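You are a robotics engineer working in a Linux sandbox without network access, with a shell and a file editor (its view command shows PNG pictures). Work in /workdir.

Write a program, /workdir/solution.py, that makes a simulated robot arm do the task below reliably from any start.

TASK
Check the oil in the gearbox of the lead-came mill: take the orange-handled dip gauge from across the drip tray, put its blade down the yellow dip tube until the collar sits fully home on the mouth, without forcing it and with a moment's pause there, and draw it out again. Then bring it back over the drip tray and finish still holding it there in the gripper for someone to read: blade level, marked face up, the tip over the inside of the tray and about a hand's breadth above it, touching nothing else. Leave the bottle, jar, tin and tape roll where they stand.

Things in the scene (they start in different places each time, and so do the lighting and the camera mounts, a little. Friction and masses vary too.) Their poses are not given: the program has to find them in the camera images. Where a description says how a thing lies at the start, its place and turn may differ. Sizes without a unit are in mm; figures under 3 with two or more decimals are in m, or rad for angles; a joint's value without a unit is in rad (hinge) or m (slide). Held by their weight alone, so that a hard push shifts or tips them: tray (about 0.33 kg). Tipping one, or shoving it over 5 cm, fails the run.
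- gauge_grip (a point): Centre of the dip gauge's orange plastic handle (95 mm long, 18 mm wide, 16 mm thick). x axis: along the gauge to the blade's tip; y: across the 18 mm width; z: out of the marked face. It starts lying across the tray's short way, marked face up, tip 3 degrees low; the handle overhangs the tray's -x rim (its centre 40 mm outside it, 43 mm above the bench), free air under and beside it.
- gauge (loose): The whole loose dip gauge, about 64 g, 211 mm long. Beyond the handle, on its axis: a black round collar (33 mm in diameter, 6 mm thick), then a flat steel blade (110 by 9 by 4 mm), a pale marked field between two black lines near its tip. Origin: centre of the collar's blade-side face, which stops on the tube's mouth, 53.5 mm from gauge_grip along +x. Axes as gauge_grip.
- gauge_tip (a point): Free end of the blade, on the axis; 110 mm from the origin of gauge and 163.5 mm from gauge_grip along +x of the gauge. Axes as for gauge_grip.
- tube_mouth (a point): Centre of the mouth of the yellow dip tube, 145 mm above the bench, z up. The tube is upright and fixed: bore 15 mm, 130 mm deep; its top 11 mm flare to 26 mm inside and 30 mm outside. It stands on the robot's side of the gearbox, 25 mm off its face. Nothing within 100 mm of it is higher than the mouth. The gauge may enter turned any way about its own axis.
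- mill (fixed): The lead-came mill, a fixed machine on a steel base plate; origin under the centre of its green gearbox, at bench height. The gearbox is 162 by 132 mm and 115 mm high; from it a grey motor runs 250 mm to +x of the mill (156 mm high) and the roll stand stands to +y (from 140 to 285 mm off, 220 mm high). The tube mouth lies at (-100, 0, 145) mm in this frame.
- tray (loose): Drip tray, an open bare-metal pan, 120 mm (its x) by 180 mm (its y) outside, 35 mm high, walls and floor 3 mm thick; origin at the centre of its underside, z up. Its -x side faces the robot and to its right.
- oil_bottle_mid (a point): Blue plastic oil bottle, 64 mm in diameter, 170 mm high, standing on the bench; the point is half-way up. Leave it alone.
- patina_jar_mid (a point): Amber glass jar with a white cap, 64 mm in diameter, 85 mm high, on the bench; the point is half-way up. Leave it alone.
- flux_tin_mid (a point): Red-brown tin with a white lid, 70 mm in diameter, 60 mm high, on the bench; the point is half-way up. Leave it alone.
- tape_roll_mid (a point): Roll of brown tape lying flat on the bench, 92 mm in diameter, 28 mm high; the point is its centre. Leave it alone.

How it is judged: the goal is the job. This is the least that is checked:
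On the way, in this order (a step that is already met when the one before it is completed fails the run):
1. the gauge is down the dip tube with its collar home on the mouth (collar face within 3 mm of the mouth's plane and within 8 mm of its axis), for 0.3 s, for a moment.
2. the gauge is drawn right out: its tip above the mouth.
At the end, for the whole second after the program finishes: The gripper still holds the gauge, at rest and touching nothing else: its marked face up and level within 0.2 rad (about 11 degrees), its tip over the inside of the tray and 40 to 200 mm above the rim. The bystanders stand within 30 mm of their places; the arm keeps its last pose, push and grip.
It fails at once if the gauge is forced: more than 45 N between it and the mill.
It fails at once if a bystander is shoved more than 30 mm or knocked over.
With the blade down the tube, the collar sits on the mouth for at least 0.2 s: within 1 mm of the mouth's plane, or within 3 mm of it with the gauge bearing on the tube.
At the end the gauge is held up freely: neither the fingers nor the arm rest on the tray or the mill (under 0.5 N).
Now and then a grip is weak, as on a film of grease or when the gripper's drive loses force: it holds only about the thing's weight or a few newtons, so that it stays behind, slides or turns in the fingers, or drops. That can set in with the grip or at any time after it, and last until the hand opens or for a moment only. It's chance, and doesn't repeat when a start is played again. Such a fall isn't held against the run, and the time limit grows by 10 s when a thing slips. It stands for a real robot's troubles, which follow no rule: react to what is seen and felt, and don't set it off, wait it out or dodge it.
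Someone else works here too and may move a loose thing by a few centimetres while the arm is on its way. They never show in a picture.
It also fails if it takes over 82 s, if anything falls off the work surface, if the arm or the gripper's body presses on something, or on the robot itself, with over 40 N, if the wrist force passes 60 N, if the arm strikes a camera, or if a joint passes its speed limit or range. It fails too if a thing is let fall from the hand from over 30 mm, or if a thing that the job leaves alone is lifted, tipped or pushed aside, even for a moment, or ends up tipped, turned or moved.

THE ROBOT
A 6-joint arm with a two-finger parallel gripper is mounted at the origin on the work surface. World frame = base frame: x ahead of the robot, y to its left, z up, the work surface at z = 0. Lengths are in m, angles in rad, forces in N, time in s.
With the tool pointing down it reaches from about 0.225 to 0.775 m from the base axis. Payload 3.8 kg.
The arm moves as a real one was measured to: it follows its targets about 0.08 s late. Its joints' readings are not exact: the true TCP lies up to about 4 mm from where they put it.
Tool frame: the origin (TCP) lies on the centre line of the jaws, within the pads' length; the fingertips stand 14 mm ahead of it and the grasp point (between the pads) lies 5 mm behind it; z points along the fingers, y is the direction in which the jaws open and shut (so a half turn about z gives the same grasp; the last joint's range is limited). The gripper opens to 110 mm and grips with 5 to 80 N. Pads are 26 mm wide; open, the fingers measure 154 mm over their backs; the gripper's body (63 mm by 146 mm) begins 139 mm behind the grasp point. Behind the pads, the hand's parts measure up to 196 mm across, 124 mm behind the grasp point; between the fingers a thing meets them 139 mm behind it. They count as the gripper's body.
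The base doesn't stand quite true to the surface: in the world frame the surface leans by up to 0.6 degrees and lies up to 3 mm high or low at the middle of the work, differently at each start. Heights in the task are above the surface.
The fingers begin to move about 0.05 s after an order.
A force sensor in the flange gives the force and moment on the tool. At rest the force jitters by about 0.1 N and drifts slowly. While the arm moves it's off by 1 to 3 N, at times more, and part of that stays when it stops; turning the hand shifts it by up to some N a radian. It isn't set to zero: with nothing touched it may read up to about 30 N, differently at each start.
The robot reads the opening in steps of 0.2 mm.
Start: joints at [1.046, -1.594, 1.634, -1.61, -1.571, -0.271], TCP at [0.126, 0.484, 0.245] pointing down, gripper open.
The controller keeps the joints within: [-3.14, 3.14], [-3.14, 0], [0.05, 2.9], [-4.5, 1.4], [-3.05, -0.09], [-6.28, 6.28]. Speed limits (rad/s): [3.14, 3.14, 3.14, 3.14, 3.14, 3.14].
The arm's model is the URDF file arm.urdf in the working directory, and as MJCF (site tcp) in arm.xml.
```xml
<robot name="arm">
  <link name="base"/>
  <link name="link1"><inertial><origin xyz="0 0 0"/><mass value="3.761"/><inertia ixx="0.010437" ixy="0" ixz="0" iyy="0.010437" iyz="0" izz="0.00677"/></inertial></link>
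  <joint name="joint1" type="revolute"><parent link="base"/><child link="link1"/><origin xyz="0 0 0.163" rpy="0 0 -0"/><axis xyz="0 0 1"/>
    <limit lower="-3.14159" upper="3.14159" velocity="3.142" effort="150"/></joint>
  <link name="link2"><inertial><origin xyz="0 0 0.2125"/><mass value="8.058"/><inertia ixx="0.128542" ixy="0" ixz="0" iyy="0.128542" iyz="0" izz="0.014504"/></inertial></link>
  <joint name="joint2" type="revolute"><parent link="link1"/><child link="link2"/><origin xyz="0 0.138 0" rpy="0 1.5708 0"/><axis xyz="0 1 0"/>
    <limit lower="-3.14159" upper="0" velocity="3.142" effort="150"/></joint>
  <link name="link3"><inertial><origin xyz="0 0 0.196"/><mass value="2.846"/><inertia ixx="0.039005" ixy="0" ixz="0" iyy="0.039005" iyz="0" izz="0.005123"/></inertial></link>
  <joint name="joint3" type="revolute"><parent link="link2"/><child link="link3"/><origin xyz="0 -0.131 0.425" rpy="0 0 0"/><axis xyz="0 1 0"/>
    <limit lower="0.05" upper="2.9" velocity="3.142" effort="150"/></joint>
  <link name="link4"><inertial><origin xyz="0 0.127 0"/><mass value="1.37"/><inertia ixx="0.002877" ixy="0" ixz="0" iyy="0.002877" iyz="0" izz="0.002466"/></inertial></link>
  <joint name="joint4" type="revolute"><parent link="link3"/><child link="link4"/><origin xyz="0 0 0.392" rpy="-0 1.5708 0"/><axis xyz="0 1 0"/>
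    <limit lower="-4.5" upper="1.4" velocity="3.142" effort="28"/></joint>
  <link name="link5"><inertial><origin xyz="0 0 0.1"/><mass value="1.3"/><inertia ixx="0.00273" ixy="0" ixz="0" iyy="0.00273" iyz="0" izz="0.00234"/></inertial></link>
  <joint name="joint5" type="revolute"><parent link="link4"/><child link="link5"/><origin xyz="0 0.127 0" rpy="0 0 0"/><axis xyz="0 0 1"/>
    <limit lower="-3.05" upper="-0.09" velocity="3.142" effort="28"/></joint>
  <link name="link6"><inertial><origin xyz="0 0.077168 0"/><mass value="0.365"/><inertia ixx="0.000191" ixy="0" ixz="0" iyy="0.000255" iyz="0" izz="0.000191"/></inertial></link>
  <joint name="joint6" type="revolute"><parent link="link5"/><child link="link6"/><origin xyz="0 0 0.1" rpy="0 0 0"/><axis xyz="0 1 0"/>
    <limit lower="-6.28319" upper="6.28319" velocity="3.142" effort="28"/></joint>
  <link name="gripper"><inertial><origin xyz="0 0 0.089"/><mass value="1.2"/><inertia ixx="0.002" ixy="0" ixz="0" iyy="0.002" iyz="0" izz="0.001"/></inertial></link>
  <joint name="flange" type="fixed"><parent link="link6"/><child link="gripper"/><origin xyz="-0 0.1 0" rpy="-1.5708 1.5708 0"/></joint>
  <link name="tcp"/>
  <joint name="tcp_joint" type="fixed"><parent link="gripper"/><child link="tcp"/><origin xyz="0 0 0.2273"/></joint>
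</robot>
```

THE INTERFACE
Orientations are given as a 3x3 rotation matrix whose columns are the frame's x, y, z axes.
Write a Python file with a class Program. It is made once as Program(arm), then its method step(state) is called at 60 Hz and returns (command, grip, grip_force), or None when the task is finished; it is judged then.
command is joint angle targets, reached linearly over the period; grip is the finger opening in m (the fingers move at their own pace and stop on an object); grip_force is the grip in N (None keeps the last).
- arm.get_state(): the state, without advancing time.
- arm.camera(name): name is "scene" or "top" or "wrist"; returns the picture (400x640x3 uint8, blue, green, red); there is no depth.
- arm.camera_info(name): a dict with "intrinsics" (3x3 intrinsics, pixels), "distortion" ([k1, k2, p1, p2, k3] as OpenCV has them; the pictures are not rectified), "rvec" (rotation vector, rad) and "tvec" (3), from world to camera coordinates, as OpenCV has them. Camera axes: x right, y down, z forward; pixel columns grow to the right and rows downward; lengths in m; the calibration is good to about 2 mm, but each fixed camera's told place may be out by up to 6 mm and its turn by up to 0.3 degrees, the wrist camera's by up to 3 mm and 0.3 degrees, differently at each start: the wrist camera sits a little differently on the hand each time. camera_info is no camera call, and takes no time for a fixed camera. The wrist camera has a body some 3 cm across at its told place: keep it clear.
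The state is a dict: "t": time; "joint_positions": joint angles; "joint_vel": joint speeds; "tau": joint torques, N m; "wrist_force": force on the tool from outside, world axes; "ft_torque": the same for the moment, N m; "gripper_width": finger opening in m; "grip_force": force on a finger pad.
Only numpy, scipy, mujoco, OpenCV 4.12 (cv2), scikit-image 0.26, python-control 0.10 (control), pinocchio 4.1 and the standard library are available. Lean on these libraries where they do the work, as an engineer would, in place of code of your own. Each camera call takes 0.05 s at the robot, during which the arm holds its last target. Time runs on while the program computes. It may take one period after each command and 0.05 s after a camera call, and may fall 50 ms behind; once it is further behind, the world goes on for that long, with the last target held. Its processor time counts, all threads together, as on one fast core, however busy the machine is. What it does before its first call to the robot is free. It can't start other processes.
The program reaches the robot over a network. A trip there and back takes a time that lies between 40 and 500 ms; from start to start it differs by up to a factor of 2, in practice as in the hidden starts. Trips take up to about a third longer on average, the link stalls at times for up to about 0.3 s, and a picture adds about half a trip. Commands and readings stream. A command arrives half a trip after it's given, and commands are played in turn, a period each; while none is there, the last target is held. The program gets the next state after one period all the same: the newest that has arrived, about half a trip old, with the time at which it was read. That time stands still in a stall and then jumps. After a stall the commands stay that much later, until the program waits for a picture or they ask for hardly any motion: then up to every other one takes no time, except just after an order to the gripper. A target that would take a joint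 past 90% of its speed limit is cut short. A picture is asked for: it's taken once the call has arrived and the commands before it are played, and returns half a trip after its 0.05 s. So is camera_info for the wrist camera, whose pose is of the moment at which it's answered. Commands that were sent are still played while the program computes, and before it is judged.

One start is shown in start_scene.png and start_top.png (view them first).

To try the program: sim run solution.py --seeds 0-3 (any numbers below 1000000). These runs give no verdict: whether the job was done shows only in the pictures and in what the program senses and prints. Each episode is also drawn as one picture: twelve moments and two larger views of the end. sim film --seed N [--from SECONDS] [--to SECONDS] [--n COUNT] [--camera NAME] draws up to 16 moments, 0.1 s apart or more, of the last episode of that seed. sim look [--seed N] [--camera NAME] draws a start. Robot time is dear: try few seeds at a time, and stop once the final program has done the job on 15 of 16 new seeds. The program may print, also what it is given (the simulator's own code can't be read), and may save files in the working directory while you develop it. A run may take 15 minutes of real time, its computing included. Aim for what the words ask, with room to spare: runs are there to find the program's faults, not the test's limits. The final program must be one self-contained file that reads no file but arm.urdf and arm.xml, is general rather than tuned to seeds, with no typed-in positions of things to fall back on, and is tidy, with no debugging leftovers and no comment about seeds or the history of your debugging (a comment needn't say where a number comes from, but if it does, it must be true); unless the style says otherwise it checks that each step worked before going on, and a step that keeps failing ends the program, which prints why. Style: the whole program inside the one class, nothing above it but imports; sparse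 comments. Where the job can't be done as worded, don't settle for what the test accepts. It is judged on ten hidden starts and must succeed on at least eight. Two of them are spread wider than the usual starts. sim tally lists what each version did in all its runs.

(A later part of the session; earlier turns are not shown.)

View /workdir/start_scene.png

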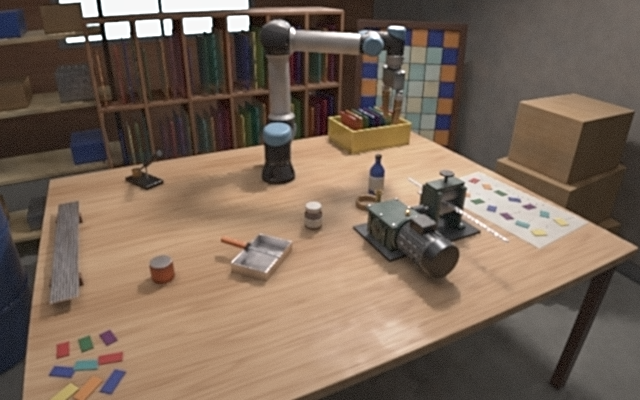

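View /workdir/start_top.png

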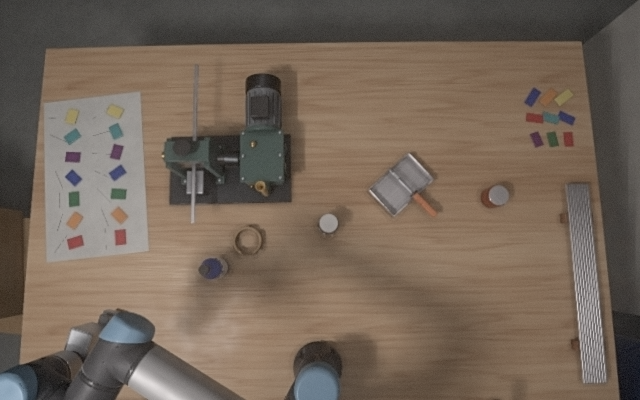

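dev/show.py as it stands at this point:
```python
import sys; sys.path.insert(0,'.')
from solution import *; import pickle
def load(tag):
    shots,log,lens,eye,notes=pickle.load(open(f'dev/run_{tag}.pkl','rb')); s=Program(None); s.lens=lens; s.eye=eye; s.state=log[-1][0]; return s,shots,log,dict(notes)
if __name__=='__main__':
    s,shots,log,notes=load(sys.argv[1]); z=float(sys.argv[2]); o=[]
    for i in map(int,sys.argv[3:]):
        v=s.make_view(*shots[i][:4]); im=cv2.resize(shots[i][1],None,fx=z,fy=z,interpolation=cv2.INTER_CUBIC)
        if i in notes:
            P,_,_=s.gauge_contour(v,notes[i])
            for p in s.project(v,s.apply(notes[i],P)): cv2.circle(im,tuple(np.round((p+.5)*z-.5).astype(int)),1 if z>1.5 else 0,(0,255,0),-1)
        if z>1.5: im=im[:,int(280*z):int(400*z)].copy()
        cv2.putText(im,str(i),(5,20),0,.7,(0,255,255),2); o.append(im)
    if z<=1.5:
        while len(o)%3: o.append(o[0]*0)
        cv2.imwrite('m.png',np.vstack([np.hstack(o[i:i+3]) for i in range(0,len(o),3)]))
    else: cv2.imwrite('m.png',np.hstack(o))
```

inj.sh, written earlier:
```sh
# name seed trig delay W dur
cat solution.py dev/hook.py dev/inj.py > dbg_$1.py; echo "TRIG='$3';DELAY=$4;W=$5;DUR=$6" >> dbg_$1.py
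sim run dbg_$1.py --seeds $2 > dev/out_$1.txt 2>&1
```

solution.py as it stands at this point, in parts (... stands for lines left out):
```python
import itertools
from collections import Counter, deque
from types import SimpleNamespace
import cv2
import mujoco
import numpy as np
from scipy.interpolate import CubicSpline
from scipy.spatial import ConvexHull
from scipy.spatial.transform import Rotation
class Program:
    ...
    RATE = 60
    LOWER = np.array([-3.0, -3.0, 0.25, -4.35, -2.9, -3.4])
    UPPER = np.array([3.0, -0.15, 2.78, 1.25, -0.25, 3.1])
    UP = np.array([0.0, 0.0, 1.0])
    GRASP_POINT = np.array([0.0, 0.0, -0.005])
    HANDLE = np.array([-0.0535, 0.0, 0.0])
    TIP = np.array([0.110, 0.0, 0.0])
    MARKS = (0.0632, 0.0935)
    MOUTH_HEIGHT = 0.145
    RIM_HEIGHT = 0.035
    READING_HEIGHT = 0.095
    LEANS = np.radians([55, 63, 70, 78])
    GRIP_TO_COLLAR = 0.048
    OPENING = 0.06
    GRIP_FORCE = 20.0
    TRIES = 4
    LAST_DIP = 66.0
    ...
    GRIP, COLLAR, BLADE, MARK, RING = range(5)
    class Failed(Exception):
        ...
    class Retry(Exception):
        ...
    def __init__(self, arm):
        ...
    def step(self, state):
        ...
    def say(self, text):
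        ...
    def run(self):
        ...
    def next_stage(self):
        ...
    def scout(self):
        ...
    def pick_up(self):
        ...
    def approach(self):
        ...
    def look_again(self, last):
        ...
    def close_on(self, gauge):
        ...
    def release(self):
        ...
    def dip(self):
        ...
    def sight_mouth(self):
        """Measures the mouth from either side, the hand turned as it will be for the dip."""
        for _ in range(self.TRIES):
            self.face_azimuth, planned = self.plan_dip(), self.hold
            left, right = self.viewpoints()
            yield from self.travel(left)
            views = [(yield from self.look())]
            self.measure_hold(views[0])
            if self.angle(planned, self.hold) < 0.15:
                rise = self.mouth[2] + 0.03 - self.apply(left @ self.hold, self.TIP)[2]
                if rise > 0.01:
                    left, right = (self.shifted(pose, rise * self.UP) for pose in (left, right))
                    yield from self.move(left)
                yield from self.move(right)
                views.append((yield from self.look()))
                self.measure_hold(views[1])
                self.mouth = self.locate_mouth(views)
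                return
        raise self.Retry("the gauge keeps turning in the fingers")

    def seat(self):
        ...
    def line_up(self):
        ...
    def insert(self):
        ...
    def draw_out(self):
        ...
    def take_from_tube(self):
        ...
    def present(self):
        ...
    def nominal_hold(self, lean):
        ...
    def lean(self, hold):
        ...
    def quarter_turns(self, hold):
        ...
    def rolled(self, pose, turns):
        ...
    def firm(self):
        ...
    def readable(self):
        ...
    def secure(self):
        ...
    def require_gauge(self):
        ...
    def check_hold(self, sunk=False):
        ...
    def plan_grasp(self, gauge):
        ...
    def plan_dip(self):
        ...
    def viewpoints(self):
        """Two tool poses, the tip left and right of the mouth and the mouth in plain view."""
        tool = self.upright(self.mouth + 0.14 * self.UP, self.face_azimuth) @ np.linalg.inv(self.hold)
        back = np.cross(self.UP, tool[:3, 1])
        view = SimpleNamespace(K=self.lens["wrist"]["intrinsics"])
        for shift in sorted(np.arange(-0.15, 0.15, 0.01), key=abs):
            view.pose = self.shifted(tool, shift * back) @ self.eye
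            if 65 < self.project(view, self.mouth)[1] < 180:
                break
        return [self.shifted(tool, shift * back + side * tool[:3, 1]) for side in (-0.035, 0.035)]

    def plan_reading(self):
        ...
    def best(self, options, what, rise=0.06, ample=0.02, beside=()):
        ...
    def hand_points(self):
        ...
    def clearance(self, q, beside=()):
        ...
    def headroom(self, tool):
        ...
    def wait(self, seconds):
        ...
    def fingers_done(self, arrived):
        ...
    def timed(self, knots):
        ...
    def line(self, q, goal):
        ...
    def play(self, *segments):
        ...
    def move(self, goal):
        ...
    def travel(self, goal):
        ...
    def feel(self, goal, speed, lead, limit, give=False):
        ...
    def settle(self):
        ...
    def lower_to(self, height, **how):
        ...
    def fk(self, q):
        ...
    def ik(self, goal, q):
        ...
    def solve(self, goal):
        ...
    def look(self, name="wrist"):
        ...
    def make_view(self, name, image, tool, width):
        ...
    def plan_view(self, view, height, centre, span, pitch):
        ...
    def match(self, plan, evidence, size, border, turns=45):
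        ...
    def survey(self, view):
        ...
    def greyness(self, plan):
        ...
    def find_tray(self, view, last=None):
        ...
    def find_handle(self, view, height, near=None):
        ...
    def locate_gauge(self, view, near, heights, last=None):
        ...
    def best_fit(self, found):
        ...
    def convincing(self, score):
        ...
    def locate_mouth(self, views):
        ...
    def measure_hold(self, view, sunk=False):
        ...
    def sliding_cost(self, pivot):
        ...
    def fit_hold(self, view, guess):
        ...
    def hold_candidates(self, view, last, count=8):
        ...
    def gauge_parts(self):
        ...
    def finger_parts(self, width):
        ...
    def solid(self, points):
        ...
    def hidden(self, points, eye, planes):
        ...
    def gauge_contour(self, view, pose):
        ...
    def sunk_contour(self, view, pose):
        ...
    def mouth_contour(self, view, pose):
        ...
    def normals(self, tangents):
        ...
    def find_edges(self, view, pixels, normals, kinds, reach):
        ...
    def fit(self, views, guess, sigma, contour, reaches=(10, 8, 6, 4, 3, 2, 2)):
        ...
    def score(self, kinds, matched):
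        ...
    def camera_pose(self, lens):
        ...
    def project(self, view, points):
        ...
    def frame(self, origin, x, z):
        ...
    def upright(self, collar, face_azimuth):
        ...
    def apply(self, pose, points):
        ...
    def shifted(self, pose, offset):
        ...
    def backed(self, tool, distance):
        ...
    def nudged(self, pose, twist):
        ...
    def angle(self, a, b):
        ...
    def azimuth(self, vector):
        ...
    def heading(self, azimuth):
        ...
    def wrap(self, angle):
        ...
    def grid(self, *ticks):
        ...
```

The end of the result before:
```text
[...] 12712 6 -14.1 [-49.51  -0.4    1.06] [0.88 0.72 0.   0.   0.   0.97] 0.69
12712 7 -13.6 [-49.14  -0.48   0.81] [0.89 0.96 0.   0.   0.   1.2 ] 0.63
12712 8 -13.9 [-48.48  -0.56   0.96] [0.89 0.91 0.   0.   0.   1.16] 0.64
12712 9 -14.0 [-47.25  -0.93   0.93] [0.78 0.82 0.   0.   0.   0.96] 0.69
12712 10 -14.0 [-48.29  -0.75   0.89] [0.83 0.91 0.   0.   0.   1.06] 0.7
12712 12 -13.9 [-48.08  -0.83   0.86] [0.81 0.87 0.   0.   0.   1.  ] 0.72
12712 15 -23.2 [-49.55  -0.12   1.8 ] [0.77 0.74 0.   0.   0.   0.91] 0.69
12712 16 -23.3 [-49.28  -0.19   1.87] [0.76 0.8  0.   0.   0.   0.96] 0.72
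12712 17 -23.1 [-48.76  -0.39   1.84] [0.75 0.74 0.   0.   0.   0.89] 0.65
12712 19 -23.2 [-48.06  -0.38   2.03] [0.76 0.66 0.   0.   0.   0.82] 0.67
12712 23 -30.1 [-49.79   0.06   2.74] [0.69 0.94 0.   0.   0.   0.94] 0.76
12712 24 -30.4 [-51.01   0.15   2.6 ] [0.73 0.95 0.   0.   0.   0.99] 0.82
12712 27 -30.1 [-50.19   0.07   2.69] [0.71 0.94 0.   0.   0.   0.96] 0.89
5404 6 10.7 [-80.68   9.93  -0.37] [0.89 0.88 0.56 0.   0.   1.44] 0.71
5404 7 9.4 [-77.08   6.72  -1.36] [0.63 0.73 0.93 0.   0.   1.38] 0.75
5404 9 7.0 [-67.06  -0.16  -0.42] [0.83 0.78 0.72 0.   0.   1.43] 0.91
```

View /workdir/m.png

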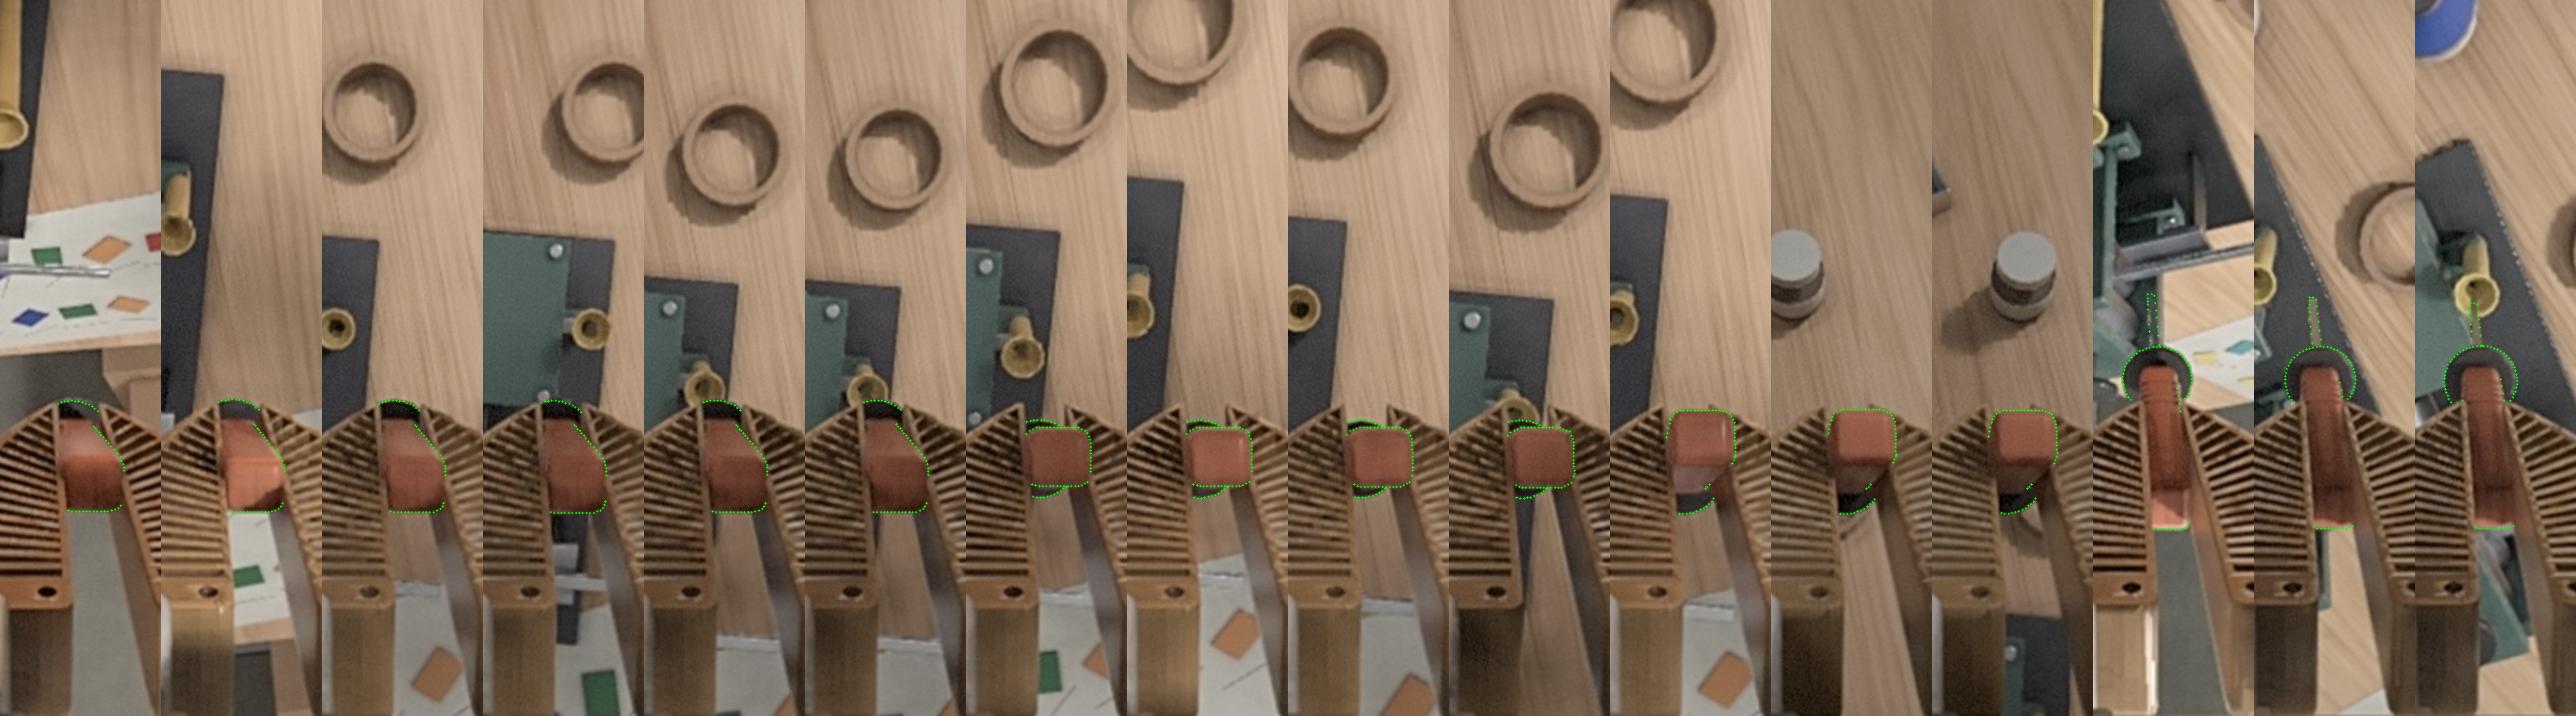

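```bash
cd /workdir; python dev/show.py 12712 1 23 24 25; cp pics/film_13_11.png m2.png
```

View /workdir/m.png

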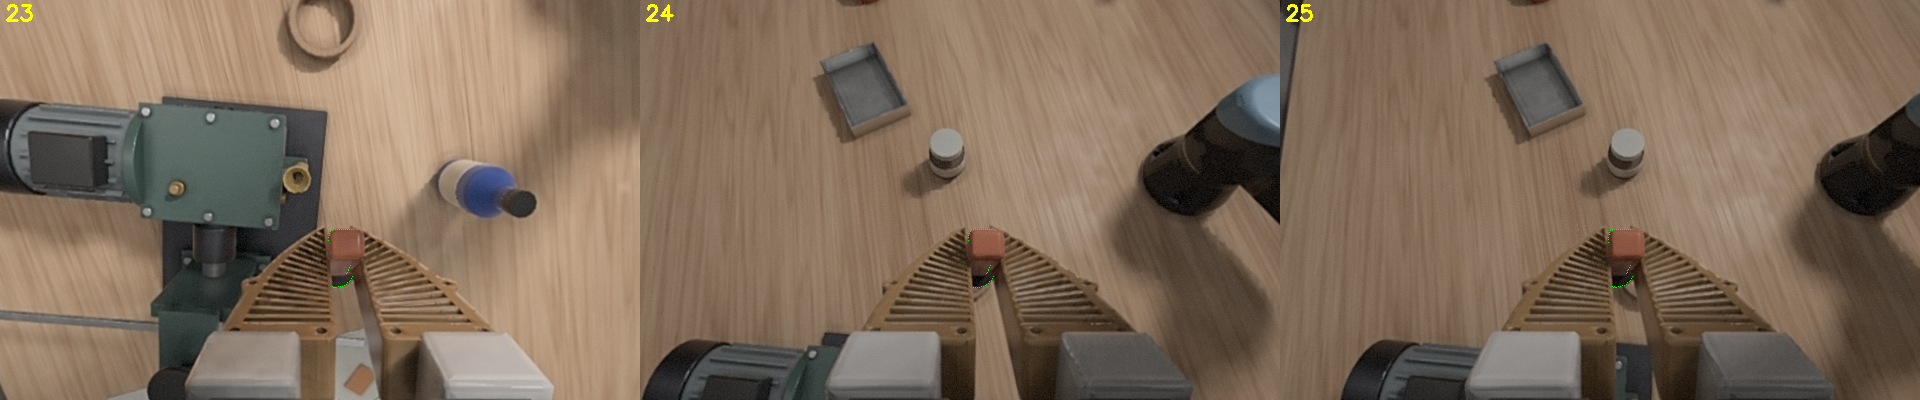

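```bash
cd /workdir; python - <<'E'
s=open('solution.py').read()
def rep(a,b):
    global s
    assert s.count(a)==1,(a,s.count(a)); s=s.replace(a,b)
rep("""        back = np.cross(self.UP, tool[:3, 1])
""","""        tool = self.nudged(tool, [0, 0, 0, 0, max(np.radians(15) - self.lean(self.hold), 0), 0])
        back = np.cross(self.UP, tool[:3, 1])
""")
rep("np.arange(-0.15, 0.15, 0.01)","np.arange(-0.12, 0.12, 0.01)")
rep("the hand turned as it will be for the dip","the hand turned much as for the dip, so that errors cancel")
open('solution.py','w').write(s)
E
sh inj.sh a 13 'picked up' 2.0 0.05 40; sh inj.sh b 11 'picked up' 0.9 0.0179 28; sh inj.sh c 14 'collar home' 1.0 0.04 40;  grep -hv 'feel False' dev/out_[abc].txt
```

```text
seed 13: ran (47.58 s, 5.14 s of it while the program computed)
  peaks (forces smoothed over 0.04 s; joint_speed as a share of its limit): {'wrist_N': 6.02, 'joint_speed': 0.65}
  printed:
    tag 3972
      3.2 s     gauge #1 [ 527.06 -247.18   36.04] pitch -1.2 [0.74 0.85 0.42 1.   1.8 ]
      5.6 s     gauge #2 [ 529.5  -245.16   42.92] pitch -2.9 [0.82 0.9  0.4  0.94 1.86]
      8.4 s     gauge #3 [ 528.81 -245.34   43.87] pitch -3.0 [0.81 0.9  0.38 0.99 1.88]
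      9.4 s     hold #4 moved 3.0 lean 54.8 q0 gp [-47.55   3.44  -0.98] [0.51 0.89 0.43 1.   1.63] F 20.0
     10.3 s     hold #5 moved 1.3 lean 54.4 q0 gp [-47.58   0.17  -0.83] [0.88 0.92 0.44 0.97 2.  ] F 20.0
     10.3 s  gauge picked up
     13.8 s  dip: the gauge is no longer in the hand
     17.3 s     no gauge
     19.6 s  scout: the gauge is not to be seen, moving the arm out of the picture
     22.4 s     gauge #10 [556.61  79.76  18.39] pitch 9.2 [0.64 0.76 0.68 0.43 1.31]
     25.6 s     gauge #11 [556.43  84.48  10.4 ] pitch 0.2 [0.72 0.83 0.72 0.43 1.5 ]
     28.1 s     gauge #12 [555.48  81.96  17.31] pitch -0.8 [0.67 0.83 0.68 0.5  1.48]
     29.6 s     gauge #13 [556.05  83.71  11.91] pitch 0.3 [0.62 0.85 0.77 0.19 1.22]
     32.1 s     gauge #14 [555.46  81.82  17.79] pitch -1.0 [0.65 0.83 0.69 0.49 1.46]
     33.2 s     hold #15 moved 0.4 lean 61.8 q0 gp [-46.1    0.25   4.8 ] [0.83 0.86 0.68 0.49 1.67] F 20.0
     34.5 s     hold #16 moved 1.7 lean 61.1 q0 gp [-46.15  -0.07   4.55] [0.78 0.89 0.69 0.5  1.66] F 20.0
     34.5 s  gauge picked up
     39.2 s     hold #17 moved 1.0 lean 61.3 q2 gp [-46.03  -0.13  -3.99] [0.64 0.82 0.73 0.   1.29] F 20.0
     41.9 s     hold #18 moved 0.2 lean 61.2 q2 gp [-46.13  -0.06  -4.03] [0.76 0.88 0.82 0.   1.56] F 20.0
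     41.9 s  dip: a straight move leaves the arm's range
     43.2 s     hold #19 moved 0.0 lean 61.2 q2 gp [-46.13  -0.07  -4.04] [0.77 0.87 0.83 0.   1.56] F 20.0
     43.2 s  dip: a straight move leaves the arm's range
     44.4 s     hold #20 moved 0.0 lean 61.3 q2 gp [-46.12  -0.1   -4.12] [0.74 0.86 0.83 0.   1.54] F 20.0
     44.4 s  dip: a straight move leaves the arm's range
     45.7 s     hold #21 moved 0.1 lean 61.2 q2 gp [-46.12  -0.07  -4.08] [0.73 0.88 0.82 0.   1.54] F 20.0
     45.7 s  dip: a straight move leaves the arm's range
     45.7 s  giving up: 'dip' has not worked in 5 tries
seed 13 drawn, picture: /workdir/pics/film_15_13.png
1 run
seed 11: ran (47.63 s, 2.18 s of it while the program computed)
  peaks (forces smoothed over 0.04 s; joint_speed as a share of its limit): {'wrist_N': 7.61, 'joint_speed': 0.65}
  printed:
    tag 12712
      3.1 s     gauge #1 [ 461.6  -326.16   26.21] pitch 0.4 [0.63 0.71 0.55 1.   1.68]
      5.6 s     gauge #2 [ 466.65 -327.25   37.88] pitch -2.3 [0.8  0.93 0.59 0.96 2.08]
      7.9 s     gauge #3 [ 465.57 -327.24   39.76] pitch -2.7 [0.82 0.93 0.48 0.96 2.  ]
      8.8 s     hold #4 moved 2.6 lean 54.6 q0 gp [-47.18   3.05  -1.8 ] [0.53 0.93 0.49 1.   1.75] F 20.0
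      9.6 s     hold #5 moved 1.2 lean 54.3 q0 gp [-47.24   0.12  -1.58] [0.74 0.93 0.52 0.99 1.98] F 20.0
      9.6 s  gauge picked up
     13.3 s     hold #6 moved 176.2 lean -13.0 q0 gp [-47.53  -0.31   0.58] [0.74 0.73 0.   0.   0.84] F 20.0
     15.6 s     hold #7 moved 1.9 lean -12.5 q0 gp [-49.01  -0.21   0.72] [0.82 0.96 0.   0.   1.14] F 20.0
     16.9 s     hold #8 moved 1.6 lean -13.0 q0 gp [-49.09  -0.24   1.02] [0.84 0.64 0.   0.   0.86] F 20.0
     16.9 s     mouth [501.62 279.18 138.83] from [500.59 273.07 145.  ] 0.85
     18.6 s     hold #9 moved 1.8 lean -12.7 q0 gp [-48.05  -0.69   0.57] [0.74 0.84 0.   0.   0.98] F 20.0
     27.1 s     feel True left [-0.   -0.   17.62] maxF [0.71 1.05 5.02]
     28.2 s     hold #10 moved 2.6 lean -12.8 q0 gp [-50.56  -0.24   1.02] [0.78 0.88 0.   0.   1.01] F 20.0
     28.2 s  taking a fresh grip while the gauge stands in the tube
     33.4 s     hold #12 moved 0.3 lean 55.1 q0 gp [-48.04   0.13  -0.22] [0.89 0.82 0.   0.   1.11] F 3.6
     33.4 s  collar home, resting on the mouth
     34.6 s  draw_out: the gauge is no longer in the hand
     38.3 s     hold #14 moved 0.3 lean 55.2 q0 gp [-48.04  -0.05  -0.15] [0.87 0.85 0.   0.   1.11] F 20.0
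     41.3 s     hold #15 moved 0.2 lean 55.2 q0 gp [-48.03   0.12  -0.06] [0.9  0.82 0.74 0.95 2.21] F 20.0
     41.3 s  gauge drawn out
     45.1 s     hold #16 moved 1.8 lean 54.9 q0 gp [-48.25   0.09   0.9 ] [0.85 0.94 0.6  0.98 2.16] F 20.0
     46.2 s     hold #17 moved 0.1 lean 54.9 q0 gp [-48.3    0.02   0.92] [0.78 0.8  0.56 0.97 1.89] F 20.0
     46.2 s  holding the gauge level, its tip 95 mm above the tray's rim
seed 11 drawn, picture: /workdir/pics/film_16_11.png
1 run
seed 14: ran (51.35 s, 1.12 s of it while the program computed)
  peaks (forces smoothed over 0.04 s; joint_speed as a share of its limit): {'wrist_N': 6.38, 'joint_speed': 0.65}
  printed:
    tag 10494
      3.3 s     gauge #1 [ 487.26 -251.56   34.78] pitch -0.6 [0.67 0.74 0.53 0.98 1.72]
      5.9 s     gauge #2 [ 489.85 -250.52   43.23] pitch -2.5 [0.83 0.9  0.4  0.99 1.91]
      8.2 s     gauge #3 [ 489.58 -250.97   43.74] pitch -2.6 [0.83 0.91 0.36 0.99 1.88]
      9.1 s     hold #4 moved 1.8 lean 54.9 q0 gp [-47.58   2.48  -0.61] [0.7  0.91 0.35 1.   1.76] F 20.0
      9.9 s     hold #5 moved 1.6 lean 54.3 q0 gp [-47.56   0.14  -0.64] [0.91 0.95 0.44 0.97 2.07] F 20.0
      9.9 s  gauge picked up
     13.9 s     hold #6 moved 2.5 lean 54.6 q0 gp [-47.09   0.16  -2.21] [0.83 0.68 0.84 0.96 2.11] F 20.0
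     14.9 s     hold #7 moved 0.3 lean 54.5 q0 gp [-47.08   0.09  -2.43] [0.86 0.86 0.6  1.   2.12] F 20.0
     14.9 s     mouth [600.    35.38 142.98] from [596.52  44.62 145.  ] 0.93
     15.9 s     hold #8 moved 0.1 lean 54.4 q0 gp [-47.1    0.15  -2.42] [0.88 0.83 0.73 1.   2.23] F 20.0
     22.2 s     feel True left [-0.    0.    7.75] maxF [1.18 0.76 4.82]
     23.4 s     hold #9 moved 0.3 lean 54.4 q0 gp [-47.06   0.27  -2.64] [0.9  0.76 0.   0.   1.05] F 20.0
     23.4 s  collar home
     27.1 s     hold #10 moved 41.7 lean 54.5 q0 gp [-88.73   0.03  -2.25] [0.84 0.87 0.62 0.97 2.1 ] F 20.0
     27.1 s  gauge drawn out
     29.1 s     hold #11 moved 0.3 lean 54.6 q0 gp [-88.78  -0.08  -1.76] [0.78 0.63 0.88 1.   2.08] F 20.0
     30.1 s     hold #12 moved 0.3 lean 54.7 q0 gp [-88.89   0.12  -1.36] [0.83 0.81 0.73 1.   2.17] F 20.0
     30.1 s     mouth [600.37  35.8  142.53] from [600.    35.38 142.98] 0.93
     31.2 s     hold #13 moved 0.2 lean 54.5 q0 gp [-88.74   0.07  -2.25] [0.87 0.87 0.63 0.97 2.14] F 20.0
     37.5 s     feel True left [-0.    0.    8.23] maxF [0.56 0.71 4.84]
     38.6 s     hold #14 moved 0.4 lean 54.5 q0 gp [-88.63   0.39  -2.54] [0.84 0.86 0.   0.   1.11] F 20.0
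     38.6 s  collar home
     38.6 s  taking a fresh grip while the gauge stands in the tube
     42.1 s     hold #16 moved 0.4 lean 54.6 q0 gp [-48.11   0.3   -0.16] [0.87 0.8  0.   0.   1.06] F 20.0
     44.9 s     hold #17 moved 0.8 lean 55.1 q0 gp [-48.09  -0.29   0.44] [0.87 0.8  0.82 1.   2.29] F 20.0
     44.9 s  gauge drawn out
     48.8 s     hold #18 moved 2.6 lean 54.7 q0 gp [-48.58  -0.13   1.8 ] [0.86 0.95 0.52 1.   2.14] F 20.0
     49.9 s     hold #19 moved 0.3 lean 54.7 q0 gp [-48.58  -0.17   1.85] [0.85 0.7  0.42 1.   1.76] F 20.0
     49.9 s  holding the gauge level, its tip 95 mm above the tray's rim
seed 14 drawn, picture: /workdir/pics/film_17_14.png
1 run
```

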